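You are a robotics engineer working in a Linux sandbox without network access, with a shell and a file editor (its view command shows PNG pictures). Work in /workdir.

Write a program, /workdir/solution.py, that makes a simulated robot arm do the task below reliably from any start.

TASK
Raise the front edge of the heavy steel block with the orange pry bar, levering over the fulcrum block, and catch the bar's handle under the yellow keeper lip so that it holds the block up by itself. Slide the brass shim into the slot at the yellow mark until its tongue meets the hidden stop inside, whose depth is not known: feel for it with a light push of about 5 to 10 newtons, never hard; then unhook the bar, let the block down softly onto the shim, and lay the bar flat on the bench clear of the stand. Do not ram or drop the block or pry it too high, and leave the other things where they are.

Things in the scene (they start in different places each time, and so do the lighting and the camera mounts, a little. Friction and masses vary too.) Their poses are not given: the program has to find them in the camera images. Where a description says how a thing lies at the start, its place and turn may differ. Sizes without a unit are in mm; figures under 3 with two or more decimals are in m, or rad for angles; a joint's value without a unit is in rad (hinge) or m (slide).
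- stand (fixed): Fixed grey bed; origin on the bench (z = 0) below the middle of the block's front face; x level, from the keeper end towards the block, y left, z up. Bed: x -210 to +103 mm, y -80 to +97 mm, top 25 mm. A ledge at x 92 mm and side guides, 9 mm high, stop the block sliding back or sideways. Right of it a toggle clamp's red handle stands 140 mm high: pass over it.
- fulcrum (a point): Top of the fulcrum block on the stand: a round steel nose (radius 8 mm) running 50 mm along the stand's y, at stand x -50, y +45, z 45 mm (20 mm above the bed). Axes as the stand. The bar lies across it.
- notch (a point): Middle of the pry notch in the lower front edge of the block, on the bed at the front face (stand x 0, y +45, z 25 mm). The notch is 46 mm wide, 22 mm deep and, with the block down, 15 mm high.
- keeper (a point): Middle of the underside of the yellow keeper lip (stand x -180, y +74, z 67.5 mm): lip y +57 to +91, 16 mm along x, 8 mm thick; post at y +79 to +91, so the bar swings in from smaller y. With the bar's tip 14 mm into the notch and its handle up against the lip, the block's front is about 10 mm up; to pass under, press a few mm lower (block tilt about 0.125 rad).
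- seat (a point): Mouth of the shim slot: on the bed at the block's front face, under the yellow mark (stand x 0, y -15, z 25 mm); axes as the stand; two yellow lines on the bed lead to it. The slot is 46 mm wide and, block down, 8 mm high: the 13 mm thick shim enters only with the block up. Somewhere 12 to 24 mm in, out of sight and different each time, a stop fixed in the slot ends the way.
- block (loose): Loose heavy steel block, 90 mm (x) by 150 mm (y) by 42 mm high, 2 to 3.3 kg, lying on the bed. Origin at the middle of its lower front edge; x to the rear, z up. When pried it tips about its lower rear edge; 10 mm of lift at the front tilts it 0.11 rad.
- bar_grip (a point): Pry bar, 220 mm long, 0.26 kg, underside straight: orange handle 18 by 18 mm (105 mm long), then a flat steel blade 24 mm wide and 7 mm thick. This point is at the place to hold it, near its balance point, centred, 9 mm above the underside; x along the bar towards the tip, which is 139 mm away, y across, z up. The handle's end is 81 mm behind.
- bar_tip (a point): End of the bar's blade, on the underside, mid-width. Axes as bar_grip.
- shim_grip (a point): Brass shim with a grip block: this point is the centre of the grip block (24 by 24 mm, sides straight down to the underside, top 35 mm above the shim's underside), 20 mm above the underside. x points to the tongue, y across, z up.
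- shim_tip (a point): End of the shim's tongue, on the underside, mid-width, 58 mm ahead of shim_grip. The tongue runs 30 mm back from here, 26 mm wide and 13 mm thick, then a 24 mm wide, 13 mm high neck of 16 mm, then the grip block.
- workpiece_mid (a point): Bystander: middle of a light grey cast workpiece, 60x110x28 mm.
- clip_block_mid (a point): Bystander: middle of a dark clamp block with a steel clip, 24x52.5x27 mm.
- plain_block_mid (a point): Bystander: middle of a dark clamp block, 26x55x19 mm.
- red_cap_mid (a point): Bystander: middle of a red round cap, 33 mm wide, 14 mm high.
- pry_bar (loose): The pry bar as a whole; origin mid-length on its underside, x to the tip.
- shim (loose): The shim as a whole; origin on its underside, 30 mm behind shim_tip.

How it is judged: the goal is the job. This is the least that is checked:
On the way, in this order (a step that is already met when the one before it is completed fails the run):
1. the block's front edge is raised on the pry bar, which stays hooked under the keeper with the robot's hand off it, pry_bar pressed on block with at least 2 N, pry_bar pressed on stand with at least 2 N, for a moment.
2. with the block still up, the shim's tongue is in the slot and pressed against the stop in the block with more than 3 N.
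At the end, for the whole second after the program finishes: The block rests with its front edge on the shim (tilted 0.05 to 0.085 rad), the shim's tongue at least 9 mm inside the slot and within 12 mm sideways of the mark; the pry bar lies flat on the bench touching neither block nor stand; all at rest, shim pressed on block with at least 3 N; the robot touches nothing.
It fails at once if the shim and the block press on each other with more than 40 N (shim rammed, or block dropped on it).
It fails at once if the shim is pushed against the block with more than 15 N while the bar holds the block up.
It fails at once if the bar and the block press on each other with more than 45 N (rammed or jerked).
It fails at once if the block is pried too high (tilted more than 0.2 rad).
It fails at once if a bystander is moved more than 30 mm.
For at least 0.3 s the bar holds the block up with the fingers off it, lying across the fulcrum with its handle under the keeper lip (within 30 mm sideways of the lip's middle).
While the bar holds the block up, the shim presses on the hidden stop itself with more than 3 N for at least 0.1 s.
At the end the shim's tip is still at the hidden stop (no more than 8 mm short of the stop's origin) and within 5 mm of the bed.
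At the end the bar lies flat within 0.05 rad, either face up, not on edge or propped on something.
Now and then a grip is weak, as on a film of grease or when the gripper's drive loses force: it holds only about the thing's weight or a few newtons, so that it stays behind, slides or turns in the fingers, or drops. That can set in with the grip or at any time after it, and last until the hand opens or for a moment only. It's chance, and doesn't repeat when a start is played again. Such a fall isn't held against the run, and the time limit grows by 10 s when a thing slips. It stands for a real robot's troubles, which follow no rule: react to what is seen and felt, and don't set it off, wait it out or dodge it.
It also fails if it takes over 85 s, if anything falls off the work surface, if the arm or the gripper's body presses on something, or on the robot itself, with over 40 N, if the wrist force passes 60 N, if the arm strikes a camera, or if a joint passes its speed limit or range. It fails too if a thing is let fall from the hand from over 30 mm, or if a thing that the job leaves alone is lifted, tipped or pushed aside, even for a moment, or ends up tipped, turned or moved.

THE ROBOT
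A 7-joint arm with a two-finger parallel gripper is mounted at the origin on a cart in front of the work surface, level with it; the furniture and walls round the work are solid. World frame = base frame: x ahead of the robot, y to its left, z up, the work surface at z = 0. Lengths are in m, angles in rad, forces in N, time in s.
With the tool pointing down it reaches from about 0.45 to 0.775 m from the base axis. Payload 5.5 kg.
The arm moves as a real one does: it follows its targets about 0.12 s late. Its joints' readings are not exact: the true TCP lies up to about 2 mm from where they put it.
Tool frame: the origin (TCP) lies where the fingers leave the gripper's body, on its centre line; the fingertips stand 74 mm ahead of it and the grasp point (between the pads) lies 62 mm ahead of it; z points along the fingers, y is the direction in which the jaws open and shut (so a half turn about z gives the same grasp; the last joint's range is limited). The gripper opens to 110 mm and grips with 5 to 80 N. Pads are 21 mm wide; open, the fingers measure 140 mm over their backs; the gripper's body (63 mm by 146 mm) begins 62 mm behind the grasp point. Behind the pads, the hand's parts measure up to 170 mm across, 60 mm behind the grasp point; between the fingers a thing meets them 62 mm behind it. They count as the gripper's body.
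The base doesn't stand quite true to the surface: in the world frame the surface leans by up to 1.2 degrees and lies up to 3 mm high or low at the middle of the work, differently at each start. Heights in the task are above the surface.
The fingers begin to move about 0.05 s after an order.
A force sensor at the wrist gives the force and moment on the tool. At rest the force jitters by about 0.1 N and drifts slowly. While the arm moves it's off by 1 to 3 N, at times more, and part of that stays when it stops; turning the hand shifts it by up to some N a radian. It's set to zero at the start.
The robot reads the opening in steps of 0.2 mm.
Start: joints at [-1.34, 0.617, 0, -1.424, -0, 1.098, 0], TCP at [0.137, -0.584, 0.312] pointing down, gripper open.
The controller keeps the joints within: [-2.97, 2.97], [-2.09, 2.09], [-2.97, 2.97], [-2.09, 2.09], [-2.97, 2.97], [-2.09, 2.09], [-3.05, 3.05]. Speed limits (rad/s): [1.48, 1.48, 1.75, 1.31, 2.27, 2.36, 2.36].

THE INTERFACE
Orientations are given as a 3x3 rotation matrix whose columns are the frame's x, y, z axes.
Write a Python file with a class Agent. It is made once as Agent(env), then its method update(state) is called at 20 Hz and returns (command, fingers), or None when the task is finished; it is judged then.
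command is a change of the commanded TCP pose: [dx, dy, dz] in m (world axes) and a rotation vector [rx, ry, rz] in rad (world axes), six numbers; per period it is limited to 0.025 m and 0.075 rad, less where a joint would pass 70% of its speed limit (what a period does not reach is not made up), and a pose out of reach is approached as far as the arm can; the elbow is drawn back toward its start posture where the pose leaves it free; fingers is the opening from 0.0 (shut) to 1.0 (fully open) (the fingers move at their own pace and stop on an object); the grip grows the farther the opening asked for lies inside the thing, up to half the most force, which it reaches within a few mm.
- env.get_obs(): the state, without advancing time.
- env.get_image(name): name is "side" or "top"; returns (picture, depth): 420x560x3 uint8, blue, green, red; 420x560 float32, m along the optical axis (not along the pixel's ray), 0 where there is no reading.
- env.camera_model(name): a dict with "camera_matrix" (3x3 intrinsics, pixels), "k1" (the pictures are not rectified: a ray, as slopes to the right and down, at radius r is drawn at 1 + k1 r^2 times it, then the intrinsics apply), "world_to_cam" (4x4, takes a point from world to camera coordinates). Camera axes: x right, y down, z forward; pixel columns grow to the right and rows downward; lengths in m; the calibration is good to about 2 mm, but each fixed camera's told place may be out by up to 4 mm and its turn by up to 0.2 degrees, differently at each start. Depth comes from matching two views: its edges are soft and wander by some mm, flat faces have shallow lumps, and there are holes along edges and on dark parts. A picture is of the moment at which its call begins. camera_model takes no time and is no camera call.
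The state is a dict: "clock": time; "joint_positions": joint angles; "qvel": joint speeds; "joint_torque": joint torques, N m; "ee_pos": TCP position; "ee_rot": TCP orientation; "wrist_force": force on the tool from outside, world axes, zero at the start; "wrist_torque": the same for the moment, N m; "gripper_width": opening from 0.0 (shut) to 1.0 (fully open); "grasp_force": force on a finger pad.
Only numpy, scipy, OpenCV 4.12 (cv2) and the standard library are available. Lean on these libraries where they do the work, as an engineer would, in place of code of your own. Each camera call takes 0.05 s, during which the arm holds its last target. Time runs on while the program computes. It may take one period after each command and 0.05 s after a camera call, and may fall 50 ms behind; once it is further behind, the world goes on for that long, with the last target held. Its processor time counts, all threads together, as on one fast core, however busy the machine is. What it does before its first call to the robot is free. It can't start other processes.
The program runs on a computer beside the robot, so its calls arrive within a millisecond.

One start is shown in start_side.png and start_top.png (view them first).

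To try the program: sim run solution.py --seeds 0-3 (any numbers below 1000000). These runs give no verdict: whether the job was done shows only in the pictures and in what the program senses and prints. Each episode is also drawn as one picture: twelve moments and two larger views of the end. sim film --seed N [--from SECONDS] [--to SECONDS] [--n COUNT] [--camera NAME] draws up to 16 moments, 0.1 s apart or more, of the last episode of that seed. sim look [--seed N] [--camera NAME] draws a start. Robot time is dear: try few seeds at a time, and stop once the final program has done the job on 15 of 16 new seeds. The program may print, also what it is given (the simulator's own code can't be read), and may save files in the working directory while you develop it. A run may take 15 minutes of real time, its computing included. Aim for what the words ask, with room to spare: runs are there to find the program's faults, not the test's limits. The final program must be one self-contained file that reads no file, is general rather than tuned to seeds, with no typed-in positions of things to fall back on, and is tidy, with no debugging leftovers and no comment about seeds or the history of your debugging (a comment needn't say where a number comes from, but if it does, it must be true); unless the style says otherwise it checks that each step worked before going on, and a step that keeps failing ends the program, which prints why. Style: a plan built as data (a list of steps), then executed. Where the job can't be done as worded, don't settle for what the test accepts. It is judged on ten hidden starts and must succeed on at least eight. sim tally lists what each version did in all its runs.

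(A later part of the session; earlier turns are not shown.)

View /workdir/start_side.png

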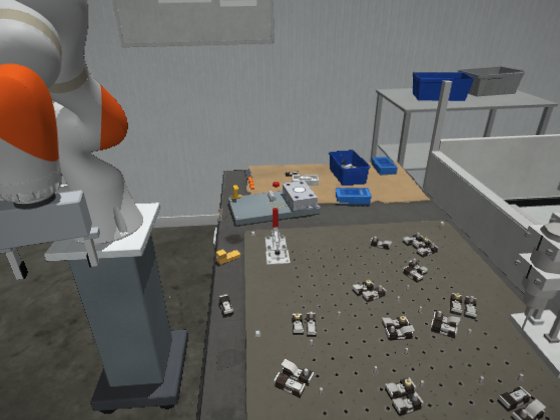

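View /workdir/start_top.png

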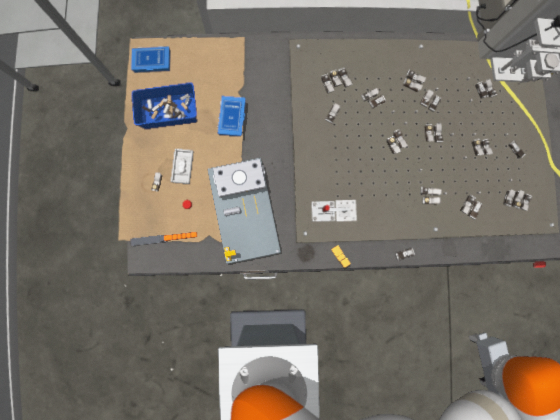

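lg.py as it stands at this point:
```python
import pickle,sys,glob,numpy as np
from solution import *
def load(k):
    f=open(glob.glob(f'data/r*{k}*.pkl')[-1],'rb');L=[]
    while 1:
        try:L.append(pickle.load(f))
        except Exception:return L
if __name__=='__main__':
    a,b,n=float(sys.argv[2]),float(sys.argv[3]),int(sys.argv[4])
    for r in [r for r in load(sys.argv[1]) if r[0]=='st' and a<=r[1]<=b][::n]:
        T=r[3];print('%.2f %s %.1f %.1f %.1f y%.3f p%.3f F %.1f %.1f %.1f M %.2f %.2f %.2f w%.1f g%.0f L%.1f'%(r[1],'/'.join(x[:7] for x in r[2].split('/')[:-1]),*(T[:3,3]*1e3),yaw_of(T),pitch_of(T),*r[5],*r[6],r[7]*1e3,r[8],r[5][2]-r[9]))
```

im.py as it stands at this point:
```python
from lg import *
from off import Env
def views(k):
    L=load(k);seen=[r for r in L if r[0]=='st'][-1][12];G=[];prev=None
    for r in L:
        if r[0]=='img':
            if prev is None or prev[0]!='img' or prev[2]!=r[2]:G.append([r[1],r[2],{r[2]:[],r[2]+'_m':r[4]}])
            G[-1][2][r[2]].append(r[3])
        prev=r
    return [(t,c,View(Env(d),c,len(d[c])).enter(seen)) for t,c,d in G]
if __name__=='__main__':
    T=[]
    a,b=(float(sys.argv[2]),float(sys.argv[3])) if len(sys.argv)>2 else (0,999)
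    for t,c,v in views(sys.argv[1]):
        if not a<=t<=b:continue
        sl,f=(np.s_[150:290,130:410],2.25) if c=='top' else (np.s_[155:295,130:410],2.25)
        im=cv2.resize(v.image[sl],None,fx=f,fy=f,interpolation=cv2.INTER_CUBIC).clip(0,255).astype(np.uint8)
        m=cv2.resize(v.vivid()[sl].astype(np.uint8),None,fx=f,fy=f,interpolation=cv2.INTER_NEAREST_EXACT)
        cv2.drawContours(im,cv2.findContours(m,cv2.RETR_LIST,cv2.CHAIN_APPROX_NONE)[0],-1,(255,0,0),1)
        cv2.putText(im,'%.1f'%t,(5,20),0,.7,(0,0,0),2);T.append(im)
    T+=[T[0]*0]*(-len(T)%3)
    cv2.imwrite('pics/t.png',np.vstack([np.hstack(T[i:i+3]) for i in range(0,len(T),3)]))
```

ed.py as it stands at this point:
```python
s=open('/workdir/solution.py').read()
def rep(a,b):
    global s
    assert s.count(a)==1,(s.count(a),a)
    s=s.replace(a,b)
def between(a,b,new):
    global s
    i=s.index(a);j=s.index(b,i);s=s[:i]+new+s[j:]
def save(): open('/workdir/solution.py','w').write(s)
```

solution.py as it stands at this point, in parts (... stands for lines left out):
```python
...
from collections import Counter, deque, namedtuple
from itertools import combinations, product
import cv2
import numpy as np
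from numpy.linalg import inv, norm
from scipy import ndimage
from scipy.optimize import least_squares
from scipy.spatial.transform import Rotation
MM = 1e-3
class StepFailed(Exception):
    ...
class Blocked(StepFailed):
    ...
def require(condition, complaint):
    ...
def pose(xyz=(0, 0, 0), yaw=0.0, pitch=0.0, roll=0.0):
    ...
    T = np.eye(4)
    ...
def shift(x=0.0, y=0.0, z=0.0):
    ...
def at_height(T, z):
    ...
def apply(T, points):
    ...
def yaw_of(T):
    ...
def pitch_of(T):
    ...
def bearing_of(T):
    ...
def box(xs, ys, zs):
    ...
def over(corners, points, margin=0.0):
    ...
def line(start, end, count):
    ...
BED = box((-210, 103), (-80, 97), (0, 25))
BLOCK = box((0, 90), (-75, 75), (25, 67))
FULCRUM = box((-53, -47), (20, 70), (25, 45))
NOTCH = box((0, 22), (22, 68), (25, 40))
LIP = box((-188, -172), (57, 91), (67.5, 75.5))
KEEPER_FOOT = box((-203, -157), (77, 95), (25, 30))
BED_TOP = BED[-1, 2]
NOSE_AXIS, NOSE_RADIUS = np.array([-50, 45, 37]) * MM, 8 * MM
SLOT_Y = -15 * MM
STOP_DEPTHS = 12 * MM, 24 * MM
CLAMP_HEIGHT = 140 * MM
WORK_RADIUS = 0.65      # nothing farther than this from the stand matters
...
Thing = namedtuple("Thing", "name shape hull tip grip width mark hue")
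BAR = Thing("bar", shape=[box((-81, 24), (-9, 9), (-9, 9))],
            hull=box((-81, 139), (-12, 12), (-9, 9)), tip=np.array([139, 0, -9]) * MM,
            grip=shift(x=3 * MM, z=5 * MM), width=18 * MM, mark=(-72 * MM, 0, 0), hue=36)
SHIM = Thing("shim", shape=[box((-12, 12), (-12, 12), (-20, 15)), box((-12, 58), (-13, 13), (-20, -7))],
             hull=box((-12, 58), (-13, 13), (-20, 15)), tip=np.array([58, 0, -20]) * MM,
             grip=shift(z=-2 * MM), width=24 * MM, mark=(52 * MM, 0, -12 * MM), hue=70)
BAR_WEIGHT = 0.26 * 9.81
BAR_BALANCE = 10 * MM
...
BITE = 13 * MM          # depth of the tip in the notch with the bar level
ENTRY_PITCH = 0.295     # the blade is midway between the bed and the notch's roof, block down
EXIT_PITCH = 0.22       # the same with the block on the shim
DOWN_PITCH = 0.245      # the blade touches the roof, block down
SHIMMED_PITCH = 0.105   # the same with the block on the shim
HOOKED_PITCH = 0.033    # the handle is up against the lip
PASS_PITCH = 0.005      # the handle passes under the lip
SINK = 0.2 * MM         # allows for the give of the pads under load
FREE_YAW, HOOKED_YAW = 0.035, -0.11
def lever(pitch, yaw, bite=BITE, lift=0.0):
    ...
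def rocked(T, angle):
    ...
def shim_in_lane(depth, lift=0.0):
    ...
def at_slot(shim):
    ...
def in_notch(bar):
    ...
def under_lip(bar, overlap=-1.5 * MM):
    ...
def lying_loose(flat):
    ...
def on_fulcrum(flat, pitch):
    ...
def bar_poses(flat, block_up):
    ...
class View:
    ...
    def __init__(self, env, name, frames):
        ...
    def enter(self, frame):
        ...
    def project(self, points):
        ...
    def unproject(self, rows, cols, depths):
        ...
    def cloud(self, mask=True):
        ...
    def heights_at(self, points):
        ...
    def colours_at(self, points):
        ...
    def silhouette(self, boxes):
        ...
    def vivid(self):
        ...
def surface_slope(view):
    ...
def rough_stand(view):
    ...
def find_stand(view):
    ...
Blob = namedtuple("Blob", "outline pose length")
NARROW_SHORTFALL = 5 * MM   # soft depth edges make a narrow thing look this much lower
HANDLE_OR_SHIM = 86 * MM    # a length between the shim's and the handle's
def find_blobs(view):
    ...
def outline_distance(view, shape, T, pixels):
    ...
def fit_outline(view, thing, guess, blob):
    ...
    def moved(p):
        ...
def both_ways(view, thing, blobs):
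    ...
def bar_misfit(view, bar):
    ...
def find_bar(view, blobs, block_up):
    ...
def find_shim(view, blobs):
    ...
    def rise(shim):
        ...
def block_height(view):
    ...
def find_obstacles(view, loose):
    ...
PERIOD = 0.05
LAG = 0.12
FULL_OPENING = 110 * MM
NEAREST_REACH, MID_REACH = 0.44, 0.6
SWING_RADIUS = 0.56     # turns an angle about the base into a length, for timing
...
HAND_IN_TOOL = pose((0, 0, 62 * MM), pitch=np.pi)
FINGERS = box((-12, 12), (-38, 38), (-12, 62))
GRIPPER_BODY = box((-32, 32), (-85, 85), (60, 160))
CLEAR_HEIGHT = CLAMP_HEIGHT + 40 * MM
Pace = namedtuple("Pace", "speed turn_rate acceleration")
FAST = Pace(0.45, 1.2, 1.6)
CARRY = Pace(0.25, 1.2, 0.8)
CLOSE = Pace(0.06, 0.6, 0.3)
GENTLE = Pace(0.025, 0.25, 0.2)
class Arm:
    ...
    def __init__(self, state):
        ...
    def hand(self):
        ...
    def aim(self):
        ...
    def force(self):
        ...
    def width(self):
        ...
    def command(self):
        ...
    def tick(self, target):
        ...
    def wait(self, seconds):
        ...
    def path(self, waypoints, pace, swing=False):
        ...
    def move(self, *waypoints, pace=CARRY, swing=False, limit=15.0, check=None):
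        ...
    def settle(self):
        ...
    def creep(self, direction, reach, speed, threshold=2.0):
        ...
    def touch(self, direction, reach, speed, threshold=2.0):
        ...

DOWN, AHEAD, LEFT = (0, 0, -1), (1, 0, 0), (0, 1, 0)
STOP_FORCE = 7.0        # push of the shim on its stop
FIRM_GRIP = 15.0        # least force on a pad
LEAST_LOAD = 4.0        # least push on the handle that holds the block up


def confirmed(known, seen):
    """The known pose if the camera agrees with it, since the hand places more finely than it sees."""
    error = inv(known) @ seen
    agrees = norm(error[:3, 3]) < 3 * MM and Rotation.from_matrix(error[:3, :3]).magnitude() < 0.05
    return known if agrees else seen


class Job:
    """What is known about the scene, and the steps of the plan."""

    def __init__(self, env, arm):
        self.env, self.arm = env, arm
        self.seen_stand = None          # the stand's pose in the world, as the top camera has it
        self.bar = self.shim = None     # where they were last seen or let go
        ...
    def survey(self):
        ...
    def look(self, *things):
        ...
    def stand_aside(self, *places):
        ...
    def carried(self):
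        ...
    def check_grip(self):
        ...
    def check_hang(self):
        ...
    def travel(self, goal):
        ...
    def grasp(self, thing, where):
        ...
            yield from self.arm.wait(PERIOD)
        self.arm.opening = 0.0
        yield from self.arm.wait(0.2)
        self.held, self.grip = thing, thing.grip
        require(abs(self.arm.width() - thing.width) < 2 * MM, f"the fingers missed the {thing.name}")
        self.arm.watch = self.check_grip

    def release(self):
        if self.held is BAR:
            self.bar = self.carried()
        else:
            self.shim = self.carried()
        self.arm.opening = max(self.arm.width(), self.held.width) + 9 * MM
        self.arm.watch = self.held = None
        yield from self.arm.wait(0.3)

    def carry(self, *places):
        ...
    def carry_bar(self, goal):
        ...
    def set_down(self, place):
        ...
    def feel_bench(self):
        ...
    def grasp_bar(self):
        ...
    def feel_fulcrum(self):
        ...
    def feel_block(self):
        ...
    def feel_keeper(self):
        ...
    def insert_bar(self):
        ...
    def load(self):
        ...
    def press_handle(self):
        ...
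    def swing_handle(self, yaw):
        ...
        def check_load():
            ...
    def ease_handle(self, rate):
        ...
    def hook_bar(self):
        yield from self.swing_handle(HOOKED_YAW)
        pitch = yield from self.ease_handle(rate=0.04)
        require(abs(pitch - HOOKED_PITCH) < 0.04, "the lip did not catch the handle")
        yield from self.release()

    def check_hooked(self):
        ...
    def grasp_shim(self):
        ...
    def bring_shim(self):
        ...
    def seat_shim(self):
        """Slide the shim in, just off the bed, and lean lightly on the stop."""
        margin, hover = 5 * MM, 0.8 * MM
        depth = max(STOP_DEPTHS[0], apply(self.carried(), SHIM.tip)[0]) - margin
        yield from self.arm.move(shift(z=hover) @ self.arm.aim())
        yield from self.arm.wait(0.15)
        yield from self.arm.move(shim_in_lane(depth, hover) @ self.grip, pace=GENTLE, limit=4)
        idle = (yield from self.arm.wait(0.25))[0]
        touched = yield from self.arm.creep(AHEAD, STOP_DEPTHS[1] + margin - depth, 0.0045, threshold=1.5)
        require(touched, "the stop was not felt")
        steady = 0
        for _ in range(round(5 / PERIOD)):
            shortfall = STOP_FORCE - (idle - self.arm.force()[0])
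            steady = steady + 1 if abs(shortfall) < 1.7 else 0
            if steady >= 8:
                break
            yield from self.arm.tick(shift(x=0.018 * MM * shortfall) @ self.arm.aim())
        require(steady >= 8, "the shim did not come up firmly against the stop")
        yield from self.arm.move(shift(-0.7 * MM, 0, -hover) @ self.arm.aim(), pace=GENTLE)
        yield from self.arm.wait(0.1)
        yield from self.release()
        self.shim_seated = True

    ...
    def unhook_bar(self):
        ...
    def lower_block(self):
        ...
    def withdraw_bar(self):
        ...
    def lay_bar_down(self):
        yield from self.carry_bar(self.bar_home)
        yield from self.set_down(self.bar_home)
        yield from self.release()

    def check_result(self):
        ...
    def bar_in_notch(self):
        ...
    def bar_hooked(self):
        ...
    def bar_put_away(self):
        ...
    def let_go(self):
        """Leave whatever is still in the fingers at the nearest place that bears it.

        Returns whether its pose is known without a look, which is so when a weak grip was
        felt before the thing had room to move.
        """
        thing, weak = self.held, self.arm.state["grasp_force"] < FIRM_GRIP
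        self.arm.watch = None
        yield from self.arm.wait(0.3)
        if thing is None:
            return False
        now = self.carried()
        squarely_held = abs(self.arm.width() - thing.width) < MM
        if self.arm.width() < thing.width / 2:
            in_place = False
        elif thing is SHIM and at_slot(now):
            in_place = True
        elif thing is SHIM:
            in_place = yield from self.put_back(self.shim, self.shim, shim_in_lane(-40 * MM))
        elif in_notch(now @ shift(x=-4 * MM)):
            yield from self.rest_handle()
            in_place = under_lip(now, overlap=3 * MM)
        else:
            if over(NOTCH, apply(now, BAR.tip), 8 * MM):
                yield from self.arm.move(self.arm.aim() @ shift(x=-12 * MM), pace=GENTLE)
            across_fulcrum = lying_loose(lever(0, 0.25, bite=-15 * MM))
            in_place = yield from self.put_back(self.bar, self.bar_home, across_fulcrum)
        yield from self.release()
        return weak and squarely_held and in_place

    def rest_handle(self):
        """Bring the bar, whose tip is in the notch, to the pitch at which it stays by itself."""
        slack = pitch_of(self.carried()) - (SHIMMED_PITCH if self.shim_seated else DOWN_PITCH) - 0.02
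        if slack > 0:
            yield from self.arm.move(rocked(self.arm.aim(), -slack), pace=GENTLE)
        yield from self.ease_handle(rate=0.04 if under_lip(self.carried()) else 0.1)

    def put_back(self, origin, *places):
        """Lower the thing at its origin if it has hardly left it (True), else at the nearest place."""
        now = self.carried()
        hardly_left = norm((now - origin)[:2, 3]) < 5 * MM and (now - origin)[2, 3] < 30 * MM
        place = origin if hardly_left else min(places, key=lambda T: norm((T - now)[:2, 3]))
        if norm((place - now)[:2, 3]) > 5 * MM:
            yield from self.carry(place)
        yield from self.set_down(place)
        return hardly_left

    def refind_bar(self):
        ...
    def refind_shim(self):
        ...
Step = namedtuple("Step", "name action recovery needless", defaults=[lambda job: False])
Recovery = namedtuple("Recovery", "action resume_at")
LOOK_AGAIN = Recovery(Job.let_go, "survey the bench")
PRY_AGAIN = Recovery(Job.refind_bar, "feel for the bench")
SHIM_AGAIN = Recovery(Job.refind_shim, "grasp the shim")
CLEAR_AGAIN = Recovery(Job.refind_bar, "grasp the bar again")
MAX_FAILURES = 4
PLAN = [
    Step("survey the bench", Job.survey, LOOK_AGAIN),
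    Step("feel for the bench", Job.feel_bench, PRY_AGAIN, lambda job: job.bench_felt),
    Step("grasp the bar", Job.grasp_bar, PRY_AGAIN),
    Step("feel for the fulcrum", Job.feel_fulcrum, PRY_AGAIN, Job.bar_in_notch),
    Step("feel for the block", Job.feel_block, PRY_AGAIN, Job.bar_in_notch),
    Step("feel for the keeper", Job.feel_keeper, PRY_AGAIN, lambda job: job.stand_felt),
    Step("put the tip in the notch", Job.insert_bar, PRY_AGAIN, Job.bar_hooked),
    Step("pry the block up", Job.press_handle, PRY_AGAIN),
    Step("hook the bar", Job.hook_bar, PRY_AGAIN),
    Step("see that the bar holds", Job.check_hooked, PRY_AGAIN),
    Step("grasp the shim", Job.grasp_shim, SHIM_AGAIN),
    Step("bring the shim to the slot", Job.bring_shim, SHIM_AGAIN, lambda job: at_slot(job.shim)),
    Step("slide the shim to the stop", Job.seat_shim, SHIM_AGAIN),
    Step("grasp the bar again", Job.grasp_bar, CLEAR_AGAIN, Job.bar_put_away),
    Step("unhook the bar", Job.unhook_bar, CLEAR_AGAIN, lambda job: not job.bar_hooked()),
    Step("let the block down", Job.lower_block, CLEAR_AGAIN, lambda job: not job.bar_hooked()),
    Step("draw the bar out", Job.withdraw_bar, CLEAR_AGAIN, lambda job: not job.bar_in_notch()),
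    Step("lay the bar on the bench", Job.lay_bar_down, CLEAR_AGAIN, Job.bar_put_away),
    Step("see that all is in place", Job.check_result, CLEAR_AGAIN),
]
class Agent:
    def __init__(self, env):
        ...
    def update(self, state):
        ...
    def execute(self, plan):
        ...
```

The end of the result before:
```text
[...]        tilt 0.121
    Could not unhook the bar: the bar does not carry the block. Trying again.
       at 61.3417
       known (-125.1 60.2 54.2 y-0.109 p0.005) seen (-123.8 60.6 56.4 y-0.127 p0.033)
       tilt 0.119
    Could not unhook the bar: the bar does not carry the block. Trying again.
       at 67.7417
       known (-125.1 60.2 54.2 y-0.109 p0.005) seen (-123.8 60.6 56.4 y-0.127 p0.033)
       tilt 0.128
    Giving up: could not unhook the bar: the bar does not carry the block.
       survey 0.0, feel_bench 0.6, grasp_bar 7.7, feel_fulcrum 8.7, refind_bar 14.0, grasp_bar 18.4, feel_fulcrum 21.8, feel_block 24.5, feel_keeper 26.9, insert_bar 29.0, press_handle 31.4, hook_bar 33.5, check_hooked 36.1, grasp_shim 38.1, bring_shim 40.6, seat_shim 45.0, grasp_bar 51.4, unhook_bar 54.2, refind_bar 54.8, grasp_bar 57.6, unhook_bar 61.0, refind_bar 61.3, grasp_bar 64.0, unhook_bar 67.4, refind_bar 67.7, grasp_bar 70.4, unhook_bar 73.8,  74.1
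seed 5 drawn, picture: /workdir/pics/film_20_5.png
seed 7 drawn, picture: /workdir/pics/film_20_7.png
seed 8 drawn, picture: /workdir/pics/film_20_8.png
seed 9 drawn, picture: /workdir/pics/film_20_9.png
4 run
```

```bash
cd /workdir; python3 lg.py 12488 12.6 16.4 3; python3 lg.py 12488 54.2 55.6 1; python3 im.py 12488 0 25
```

View /workdir/pics/t.png

```text
12.64 feel_fu/creep -148.4 24.6 62.6 y0.150 p-0.000 F -1.8 -0.2 3.9 M 0.07 -0.30 -0.00 w17.6 g40 L4.3
12.84 feel_fu/creep -148.4 24.7 62.3 y0.150 p-0.000 F -2.0 -0.1 4.2 M 0.08 -0.32 0.00 w17.6 g40 L4.5
12.99 feel_fu/creep -148.4 24.7 61.4 y0.150 p-0.000 F -1.9 -0.4 4.4 M 0.06 -0.32 0.02 w17.6 g40 L4.7
13.14 feel_fu/creep -148.4 24.6 60.6 y0.150 p-0.000 F -2.0 -0.2 4.0 M 0.04 -0.31 0.00 w17.6 g40 L4.4
13.29 feel_fu/creep -148.4 24.7 59.7 y0.150 p-0.000 F -1.9 -0.2 3.9 M 0.05 -0.29 -0.00 w17.6 g40 L4.3
13.44 feel_fu/creep -148.4 24.7 58.8 y0.150 p-0.000 F -2.2 0.1 4.1 M 0.06 -0.31 0.01 w17.6 g40 L4.4
13.59 feel_fu/creep -148.4 24.7 57.9 y0.150 p-0.000 F -1.8 -0.0 3.4 M 0.01 -0.28 0.01 w17.6 g40 L3.8
13.74 feel_fu/creep -148.4 24.6 57.0 y0.150 p-0.000 F -1.8 0.1 3.7 M 0.05 -0.28 0.00 w17.6 g40 L4.1
13.89 feel_fu/creep -148.4 24.6 56.1 y0.150 p-0.000 F -2.2 -0.2 4.2 M 0.02 -0.26 0.00 w17.6 g40 L4.5
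14.04 refind_/let_go/wait -148.4 24.7 55.2 y0.150 p-0.000 F -1.8 0.2 3.9 M 0.05 -0.29 0.03 w17.6 g40 L4.2
14.19 refind_/let_go/wait -148.4 24.7 54.6 y0.150 p-0.000 F -1.9 0.1 4.0 M 0.02 -0.27 0.01 w17.6 g40 L4.3
14.34 refind_/let_go/put_bac/carry/move -148.4 24.6 54.6 y0.150 p-0.000 F -1.9 0.1 4.1 M 0.04 -0.25 0.00 w17.6 g40 L4.5
14.49 refind_/let_go/put_bac/carry/move -148.5 24.7 56.2 y0.150 p-0.000 F 0.1 -0.0 -3.4 M 0.00 -0.14 -0.01 w17.6 g40 L-3.1
14.64 refind_/let_go/put_bac/carry/move -148.6 24.7 65.2 y0.150 p0.000 F 0.1 -0.0 -1.9 M 0.00 -0.01 -0.01 w17.6 g40 L-1.5
14.79 refind_/let_go/put_bac/carry/move -148.4 24.5 70.5 y0.152 p-0.000 F -0.3 0.7 -2.3 M 0.05 0.01 -0.01 w17.6 g40 L-1.9
14.94 refind_/let_go/put_bac/carry/move -148.2 20.2 70.9 y0.184 p0.000 F 0.3 0.7 -2.7 M 0.02 0.00 -0.01 w17.6 g40 L-2.3
15.09 refind_/let_go/put_bac/set_dow/move -147.6 13.3 70.9 y0.234 p0.000 F -0.1 0.2 -3.4 M -0.07 -0.02 0.02 w17.6 g40 L-3.0
15.24 refind_/let_go/put_bac/set_dow/move -147.3 11.4 70.1 y0.249 p-0.009 F 0.2 0.4 -2.0 M -0.01 -0.02 -0.00 w17.6 g40 L-1.7
15.39 refind_/let_go/put_bac/set_dow/move -147.3 11.3 64.7 y0.250 p-0.063 F -1.0 0.1 -3.1 M -0.05 0.10 0.00 w17.6 g40 L-2.8
15.54 refind_/let_go/put_bac/set_dow/creep -147.7 11.2 59.8 y0.250 p-0.112 F -1.3 0.0 -3.2 M -0.06 0.25 -0.00 w17.6 g40 L-2.8
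15.69 refind_/let_go/put_bac/set_dow/creep -147.5 11.2 58.0 y0.250 p-0.122 F -0.4 0.1 -2.5 M -0.06 0.23 -0.01 w17.6 g40 L-2.1
15.84 refind_/let_go/put_bac/set_dow/creep -147.5 11.2 56.3 y0.250 p-0.123 F -0.2 0.1 -2.5 M -0.07 0.22 0.01 w17.6 g40 L-2.1
15.99 refind_/let_go/put_bac/set_dow/creep -147.4 11.2 54.7 y0.250 p-0.123 F 0.2 0.7 3.7 M -0.08 0.44 -0.01 w17.6 g40 L4.1
16.14 refind_/let_go/release/wait -147.5 11.2 55.2 y0.250 p-0.122 F -1.1 0.2 -0.3 M -0.12 0.50 -0.02 w17.6 g40 L0.0
16.29 refind_/let_go/release/wait -147.4 11.2 55.2 y0.250 p-0.123 F -0.6 0.3 -0.1 M -0.04 0.15 -0.01 w26.6 g0 L0.2
54.24 unhook_/press_h/move -121.8 59.9 60.8 y-0.110 p0.028 F -0.5 -0.1 0.3 M -0.04 0.01 -0.09 w17.8 g40 L0.9
54.29 unhook_/press_h/move -121.8 59.9 60.8 y-0.110 p0.027 F -0.9 -0.2 2.7 M -0.04 0.11 -0.10 w17.8 g40 L3.2
54.34 unhook_/press_h/move -121.8 59.9 60.7 y-0.110 p0.026 F -2.0 0.5 9.2 M 0.02 0.47 -0.10 w17.8 g40 L9.7
54.39 unhook_/press_h/move -121.9 60.0 60.5 y-0.110 p0.022 F -3.0 0.5 9.7 M 0.04 0.70 -0.10 w17.8 g40 L10.3
54.44 unhook_/press_h/move -122.0 59.9 60.2 y-0.110 p0.018 F -3.3 0.4 9.9 M 0.01 0.67 -0.08 w17.8 g40 L10.5
54.49 unhook_/press_h/move -122.0 59.9 59.9 y-0.110 p0.013 F -2.9 0.0 9.9 M -0.00 0.62 -0.07 w17.8 g40 L10.4
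54.54 unhook_/press_h/wait -122.1 59.9 59.6 y-0.110 p0.009 F -2.7 0.1 9.7 M 0.00 0.57 -0.05 w17.8 g40 L10.2
54.59 unhook_/press_h/wait -122.1 59.9 59.5 y-0.110 p0.007 F -2.1 0.4 9.8 M -0.02 0.43 -0.05 w17.8 g40 L10.3
54.64 unhook_/press_h/wait -122.1 59.9 59.4 y-0.110 p0.006 F -2.4 0.3 10.0 M -0.02 0.46 -0.05 w17.8 g40 L10.5
54.69 unhook_/press_h/wait -122.1 59.9 59.4 y-0.110 p0.005 F -2.5 0.2 10.1 M -0.02 0.49 -0.06 w17.8 g40 L10.6
54.74 unhook_/swing_h/move -122.1 59.9 59.4 y-0.110 p0.005 F -2.5 0.0 10.3 M -0.04 0.51 -0.08 w17.8 g40 L10.8
54.84 refind_/let_go/wait -122.0 59.9 59.3 y-0.110 p0.005 F -0.1 -0.6 3.0 M -0.19 -0.06 -0.06 w17.8 g31 L3.6
54.89 refind_/let_go/wait -122.0 59.9 59.3 y-0.110 p0.005 F -0.1 -0.1 2.8 M -0.08 -0.04 -0.09 w17.8 g30 L3.3
54.94 refind_/let_go/wait -122.0 59.9 59.2 y-0.110 p0.005 F -0.3 0.2 2.7 M -0.03 -0.07 -0.09 w17.8 g30 L3.3
54.99 refind_/let_go/wait -122.0 59.9 59.2 y-0.110 p0.005 F -0.1 0.3 2.8 M -0.02 -0.07 -0.09 w17.8 g30 L3.3
55.04 refind_/let_go/wait -122.0 59.9 59.2 y-0.110 p0.005 F -0.2 0.2 2.8 M -0.02 -0.05 -0.10 w17.8 g30 L3.4
55.09 refind_/let_go/wait -122.0 59.9 59.2 y-0.110 p0.005 F -0.1 0.2 2.7 M -0.03 -0.05 -0.10 w17.8 g30 L3.3
55.14 refind_/let_go/rest_ha/ease_ha -122.0 59.9 59.2 y-0.110 p0.005 F -0.1 0.3 2.9 M -0.04 -0.05 -0.09 w17.8 g30 L3.4
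55.19 refind_/let_go/rest_ha/ease_ha -122.0 59.9 59.2 y-0.110 p0.005 F -0.1 0.2 2.8 M -0.02 -0.03 -0.11 w17.8 g30 L3.4
55.24 refind_/let_go/rest_ha/ease_ha -122.1 59.9 59.2 y-0.110 p0.005 F -0.3 0.5 2.5 M -0.01 -0.04 -0.11 w17.8 g30 L3.0
55.29 refind_/let_go/rest_ha/ease_ha -122.1 59.9 59.3 y-0.110 p0.006 F 0.4 0.2 -0.7 M -0.07 -0.16 -0.10 w17.8 g30 L-0.2
55.34 refind_/let_go/release/wait -122.1 59.8 59.3 y-0.110 p0.007 F 0.7 -0.5 -2.4 M -0.16 -0.13 -0.10 w17.8 g30 L-1.8
55.39 refind_/let_go/release/wait -122.0 59.8 59.3 y-0.110 p0.007 F 0.1 -0.5 1.1 M -0.15 -0.06 -0.10 w17.8 g30 L1.6
55.44 refind_/let_go/release/wait -122.1 59.9 59.2 y-0.109 p0.006 F -0.1 0.1 -0.2 M -0.01 -0.02 0.01 w23.3 g0 L0.4
55.49 refind_/let_go/release/wait -122.1 59.9 59.2 y-0.109 p0.005 F -0.2 0.3 -0.1 M 0.01 -0.02 0.01 w25.6 g0 L0.5
55.54 refind_/let_go/release/wait -122.1 59.9 59.2 y-0.109 p0.005 F -0.2 -0.0 -0.0 M -0.00 -0.02 -0.00 w26.6 g0 L0.5
55.59 refind_/let_go/release/wait -122.1 59.9 59.1 y-0.109 p0.005 F -0.1 -0.0 -0.1 M 0.01 -0.03 -0.00 w26.9 g0 L0.4
```

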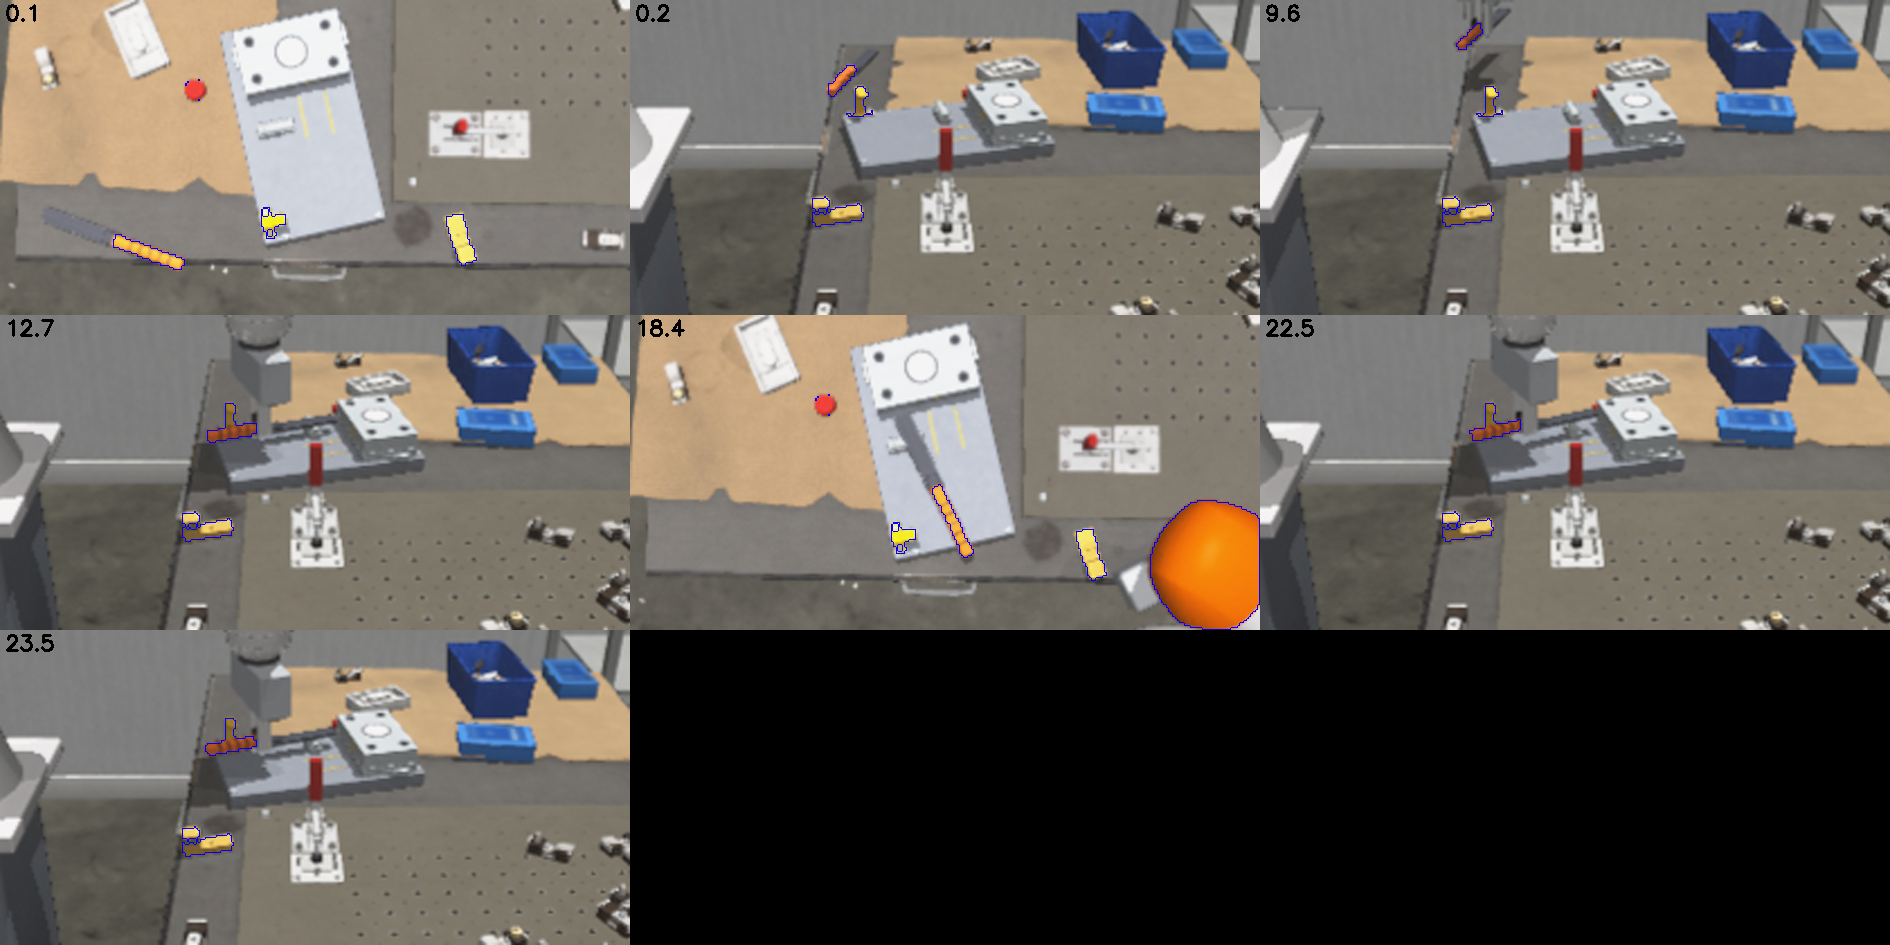

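```bash
cd /workdir; python3 - <<'E'
from ed import *
between("def confirmed","class Job:",'''def confirmed(known, seen):
    """A seen pose, with the known plan view if the two agree: the hand is finer than the camera."""
    turn = yaw_of(known) - yaw_of(seen)
    if norm((known - seen)[:2, 3]) > 3 * MM or abs(turn) > 0.08:
        return seen
    return at_height(pose(known[:3, 3], yaw=turn) @ pose(-seen[:3, 3]) @ seen, seen[2, 3])


''')
between("    def release(self","        self.arm.opening = max",'''    def release(self, rests_at):
        """Open the fingers, and note the pose in which the thing should come to rest."""
        if self.held is BAR:
            self.bar = rests_at
        else:
            self.shim = rests_at
''')
rep('''catch the handle")
        yield from self.release()''','''catch the handle")
        yield from self.release(on_fulcrum(self.carried(), HOOKED_PITCH))''')
rep('''        yield from self.release()
        self.shim_seated''','''        yield from self.release(self.carried())
        self.shim_seated''')
rep('''(self.bar_home)
        yield from self.release()''','''(self.bar_home)
        yield from self.release(self.bar_home)''')
between("        now = self.carried()\n        squarely","    def rest_handle",'''        place, in_place = self.carried(), False
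        squarely_held = abs(self.arm.width() - thing.width) < MM
        if self.arm.width() > thing.width / 2:
            place, in_place = yield from (self.rest_bar() if thing is BAR else self.rest_shim())
        yield from self.release(place)
        return weak and squarely_held and in_place

    def rest_shim(self):
        """Bring the shim to rest: (its pose, whether it has had no room to move)."""
        now = self.carried()
        if at_slot(now):
            return at_height(now, BED_TOP - SHIM.tip[2]), True
        return (yield from self.put_back(self.shim, self.shim, shim_in_lane(-40 * MM)))

''')
between("    def rest_handle","    def put_back",'''    def rest_bar(self):
        """Bring the bar to rest: (its pose, whether it has had no room to move)."""
        now = self.carried()
        if under_lip(now):
            yield from self.ease_handle(rate=0.05)
            return on_fulcrum(now, HOOKED_PITCH), under_lip(now, overlap=3 * MM)
        if in_notch(now @ shift(x=-4 * MM)):
            resting = SHIMMED_PITCH if self.shim_seated else DOWN_PITCH
            slack = max(pitch_of(now) - resting - 0.02, 0)
            yield from self.arm.move(rocked(self.arm.aim(), -slack), pace=GENTLE)
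            yield from self.ease_handle(rate=0.1)
            return on_fulcrum(now, resting), False
        if over(NOTCH, apply(now, BAR.tip), 8 * MM):
            yield from self.arm.move(self.arm.aim() @ shift(x=-12 * MM), pace=GENTLE)
        across_fulcrum = lying_loose(lever(0, 0.25, bite=-15 * MM))
        return (yield from self.put_back(self.bar, self.bar_home, across_fulcrum))

''')
rep("if it has hardly left it (True), else","if it has hardly left it, else")
rep("        return hardly_left","        return place, hardly_left")
save()
E
cat > inj.py <<'E'
import sys
# usage: inj.py out.py "step:delay:ticks" ... ; the fingers are eased open for some ticks, hidden from the program
s=open('solution.py').read()+open('parts/devtail.py').read()
s+='''
FAULTS=%r
_Dev=Agent
class Agent(_Dev):
    todo=None;left=0;t0=None;hide=0
    def update(s,st):
        if s.hide>0:
            s.hide-=1;st=dict(st);st['grasp_force']=40.
        return super().update(st)
    def tamper(s,r,st):
        if s.todo is None:s.todo=list(FAULTS)
        if s.todo and s.job.held:
            n,d,k=s.todo[0]
            if s.t0 is None and s.names[1:2]==[n]:s.t0=st['clock']
            if s.t0 is not None and st['clock']>=s.t0+float(d):
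                s.todo.pop(0);s.t0=None;s.left=int(k);s.hide=s.left+3;s.w=s.job.held.width+.0006;print('   INJECT',n,round(st['clock'],2),_f(s.arm.hand()))
        if s.left>0:
            s.left-=1;return r[0],max(r[1],s.w/FULL_OPENING)
        return r
'''%[a.split(':') for a in sys.argv[2:]]
open(sys.argv[1],'w').write(s)
E
python3 inj.py i1.py feel_fulcrum:1.9:8 bring_shim:1.7:8; python3 inj.py i2.py hook_bar:0.3:5 seat_shim:2.5:60 lay_bar_down:2.2:8;  (sim run i1.py --seeds 10; sim run i2.py --seeds 11) 2>&1
```

```text
seed 10: ran (75.16 s, 0.31 s of it while the program computed)
  peaks (forces smoothed over 0.04 s; joint_speed as a share of its limit): {'wrist_N': 43.91, 'joint_speed': 0.59}
  printed:
    log 26766_88382
       stand moved [ 0.  -0.  -2.5] 
       INJECT feel_fulcrum 10.86 (-138.4 114.5 102.9 y1.288 p0.000)
    Could not feel for the fulcrum: the bar has left the fingers. Trying again.
       at 11.4083
       known (-132.5 34.4 98.0 y0.880 p-0.000) seen (-135.7 91.9 35.3 y1.237 p0.187)
       tilt -0.011
       stand moved [ 0.  -0.  -2.1] grip x 3.0
       stand moved [-2.3 -2.8  0. ] grip x 6.3
       known (-124.4 60.3 56.5 y-0.110 p0.033) seen (-124.5 58.8 56.5 y-0.149 p0.033)
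       tilt 0.109
       INJECT bring_shim 40.81 (-201.0 -76.5 55.0 y0.122 p-0.000)
    Could not bring the shim to the slot: met an unexpected force of 24 N. Trying again.
       at 42.0083
       known (-98.0 -16.0 45.0 y0.000 p-0.000) seen (-104.5 -17.0 45.0 y-0.099 p-0.000)
       tilt 0.098
       known (-165.8 255.5 9.0 y1.607 p-0.000) seen (-167.4 255.4 9.0 y1.599 p-0.000)
       known (-41.9 -16.0 45.0 y-0.000 p0.000) seen (-41.3 -17.0 45.0 y0.041 p-0.000)
       tilt 0.034
    Done: the block rests on the shim and the bar lies on the bench.
       survey 0.0, feel_bench 0.6, grasp_bar 8.0, feel_fulcrum 9.0, refind_bar 11.4, grasp_bar 14.0, feel_fulcrum 17.6, feel_block 22.1, feel_keeper 24.6, insert_bar 26.4, press_handle 28.8, hook_bar 30.9, check_hooked 34.5, grasp_shim 36.6, bring_shim 39.1, refind_shim 42.0, grasp_shim 45.5, bring_shim 48.9, seat_shim 51.8, grasp_bar 57.5, unhook_bar 60.3, lower_block 62.3, withdraw_bar 64.4, lay_bar_down 65.5, check_result 71.6,  73.7
seed 10 drawn, picture: /workdir/pics/film_21_10.png
1 run
seed 11: stopped at 85.00 s: out of time (85.0 s, 0.32 s of it while the program computed)
  peaks (forces smoothed over 0.04 s; joint_speed as a share of its limit): {'wrist_N': 23.51, 'joint_speed': 0.55}
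  printed:
    log 25436_88452
       stand moved [ 0.   0.  -3.2] 
       stand moved [ 0.   0.  -0.6] grip x 3.0
       stand moved [3.1 0.3 0. ] grip x 2.3
       INJECT hook_bar 23.52 (-123.0 40.6 59.4 y0.031 p0.004)
    Could not hook the bar: the handle has slid up in the fingers. Trying again.
       at 23.6167
       known (-125.7 43.6 73.5 y0.011 p0.245) seen (-111.7 42.7 69.7 y-0.006 p0.245)
       tilt -0.000
    Could not pry the block up: the bar does not carry the block. Trying again.
       at 32.5667
       known (-125.9 39.9 73.5 y0.038 p0.245) seen (-121.0 38.9 72.1 y0.033 p0.245)
       tilt -0.004
       known (-124.7 60.3 56.5 y-0.110 p0.033) seen (-123.9 59.1 56.4 y-0.115 p0.033)
       tilt 0.112
       INJECT seat_shim 59.27 (-48.6 -16.0 44.8 y-0.000 p0.000)
    Could not slide the shim to the stop: the stop was not felt. Trying again.
       at 63.5167
       known (-29.0 -16.0 45.0 y0.000 p-0.000) seen (-40.1 -16.6 45.0 y-0.037 p-0.000)
       tilt 0.126
       INJECT lay_bar_down 83.67 (-130.9 90.3 102.9 y1.130 p0.000)
    Could not lay the bar on the bench: the bar has left the fingers. Trying again.
       at 84.2167
seed 11 drawn, picture: /workdir/pics/film_22_11.png
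1 run
```

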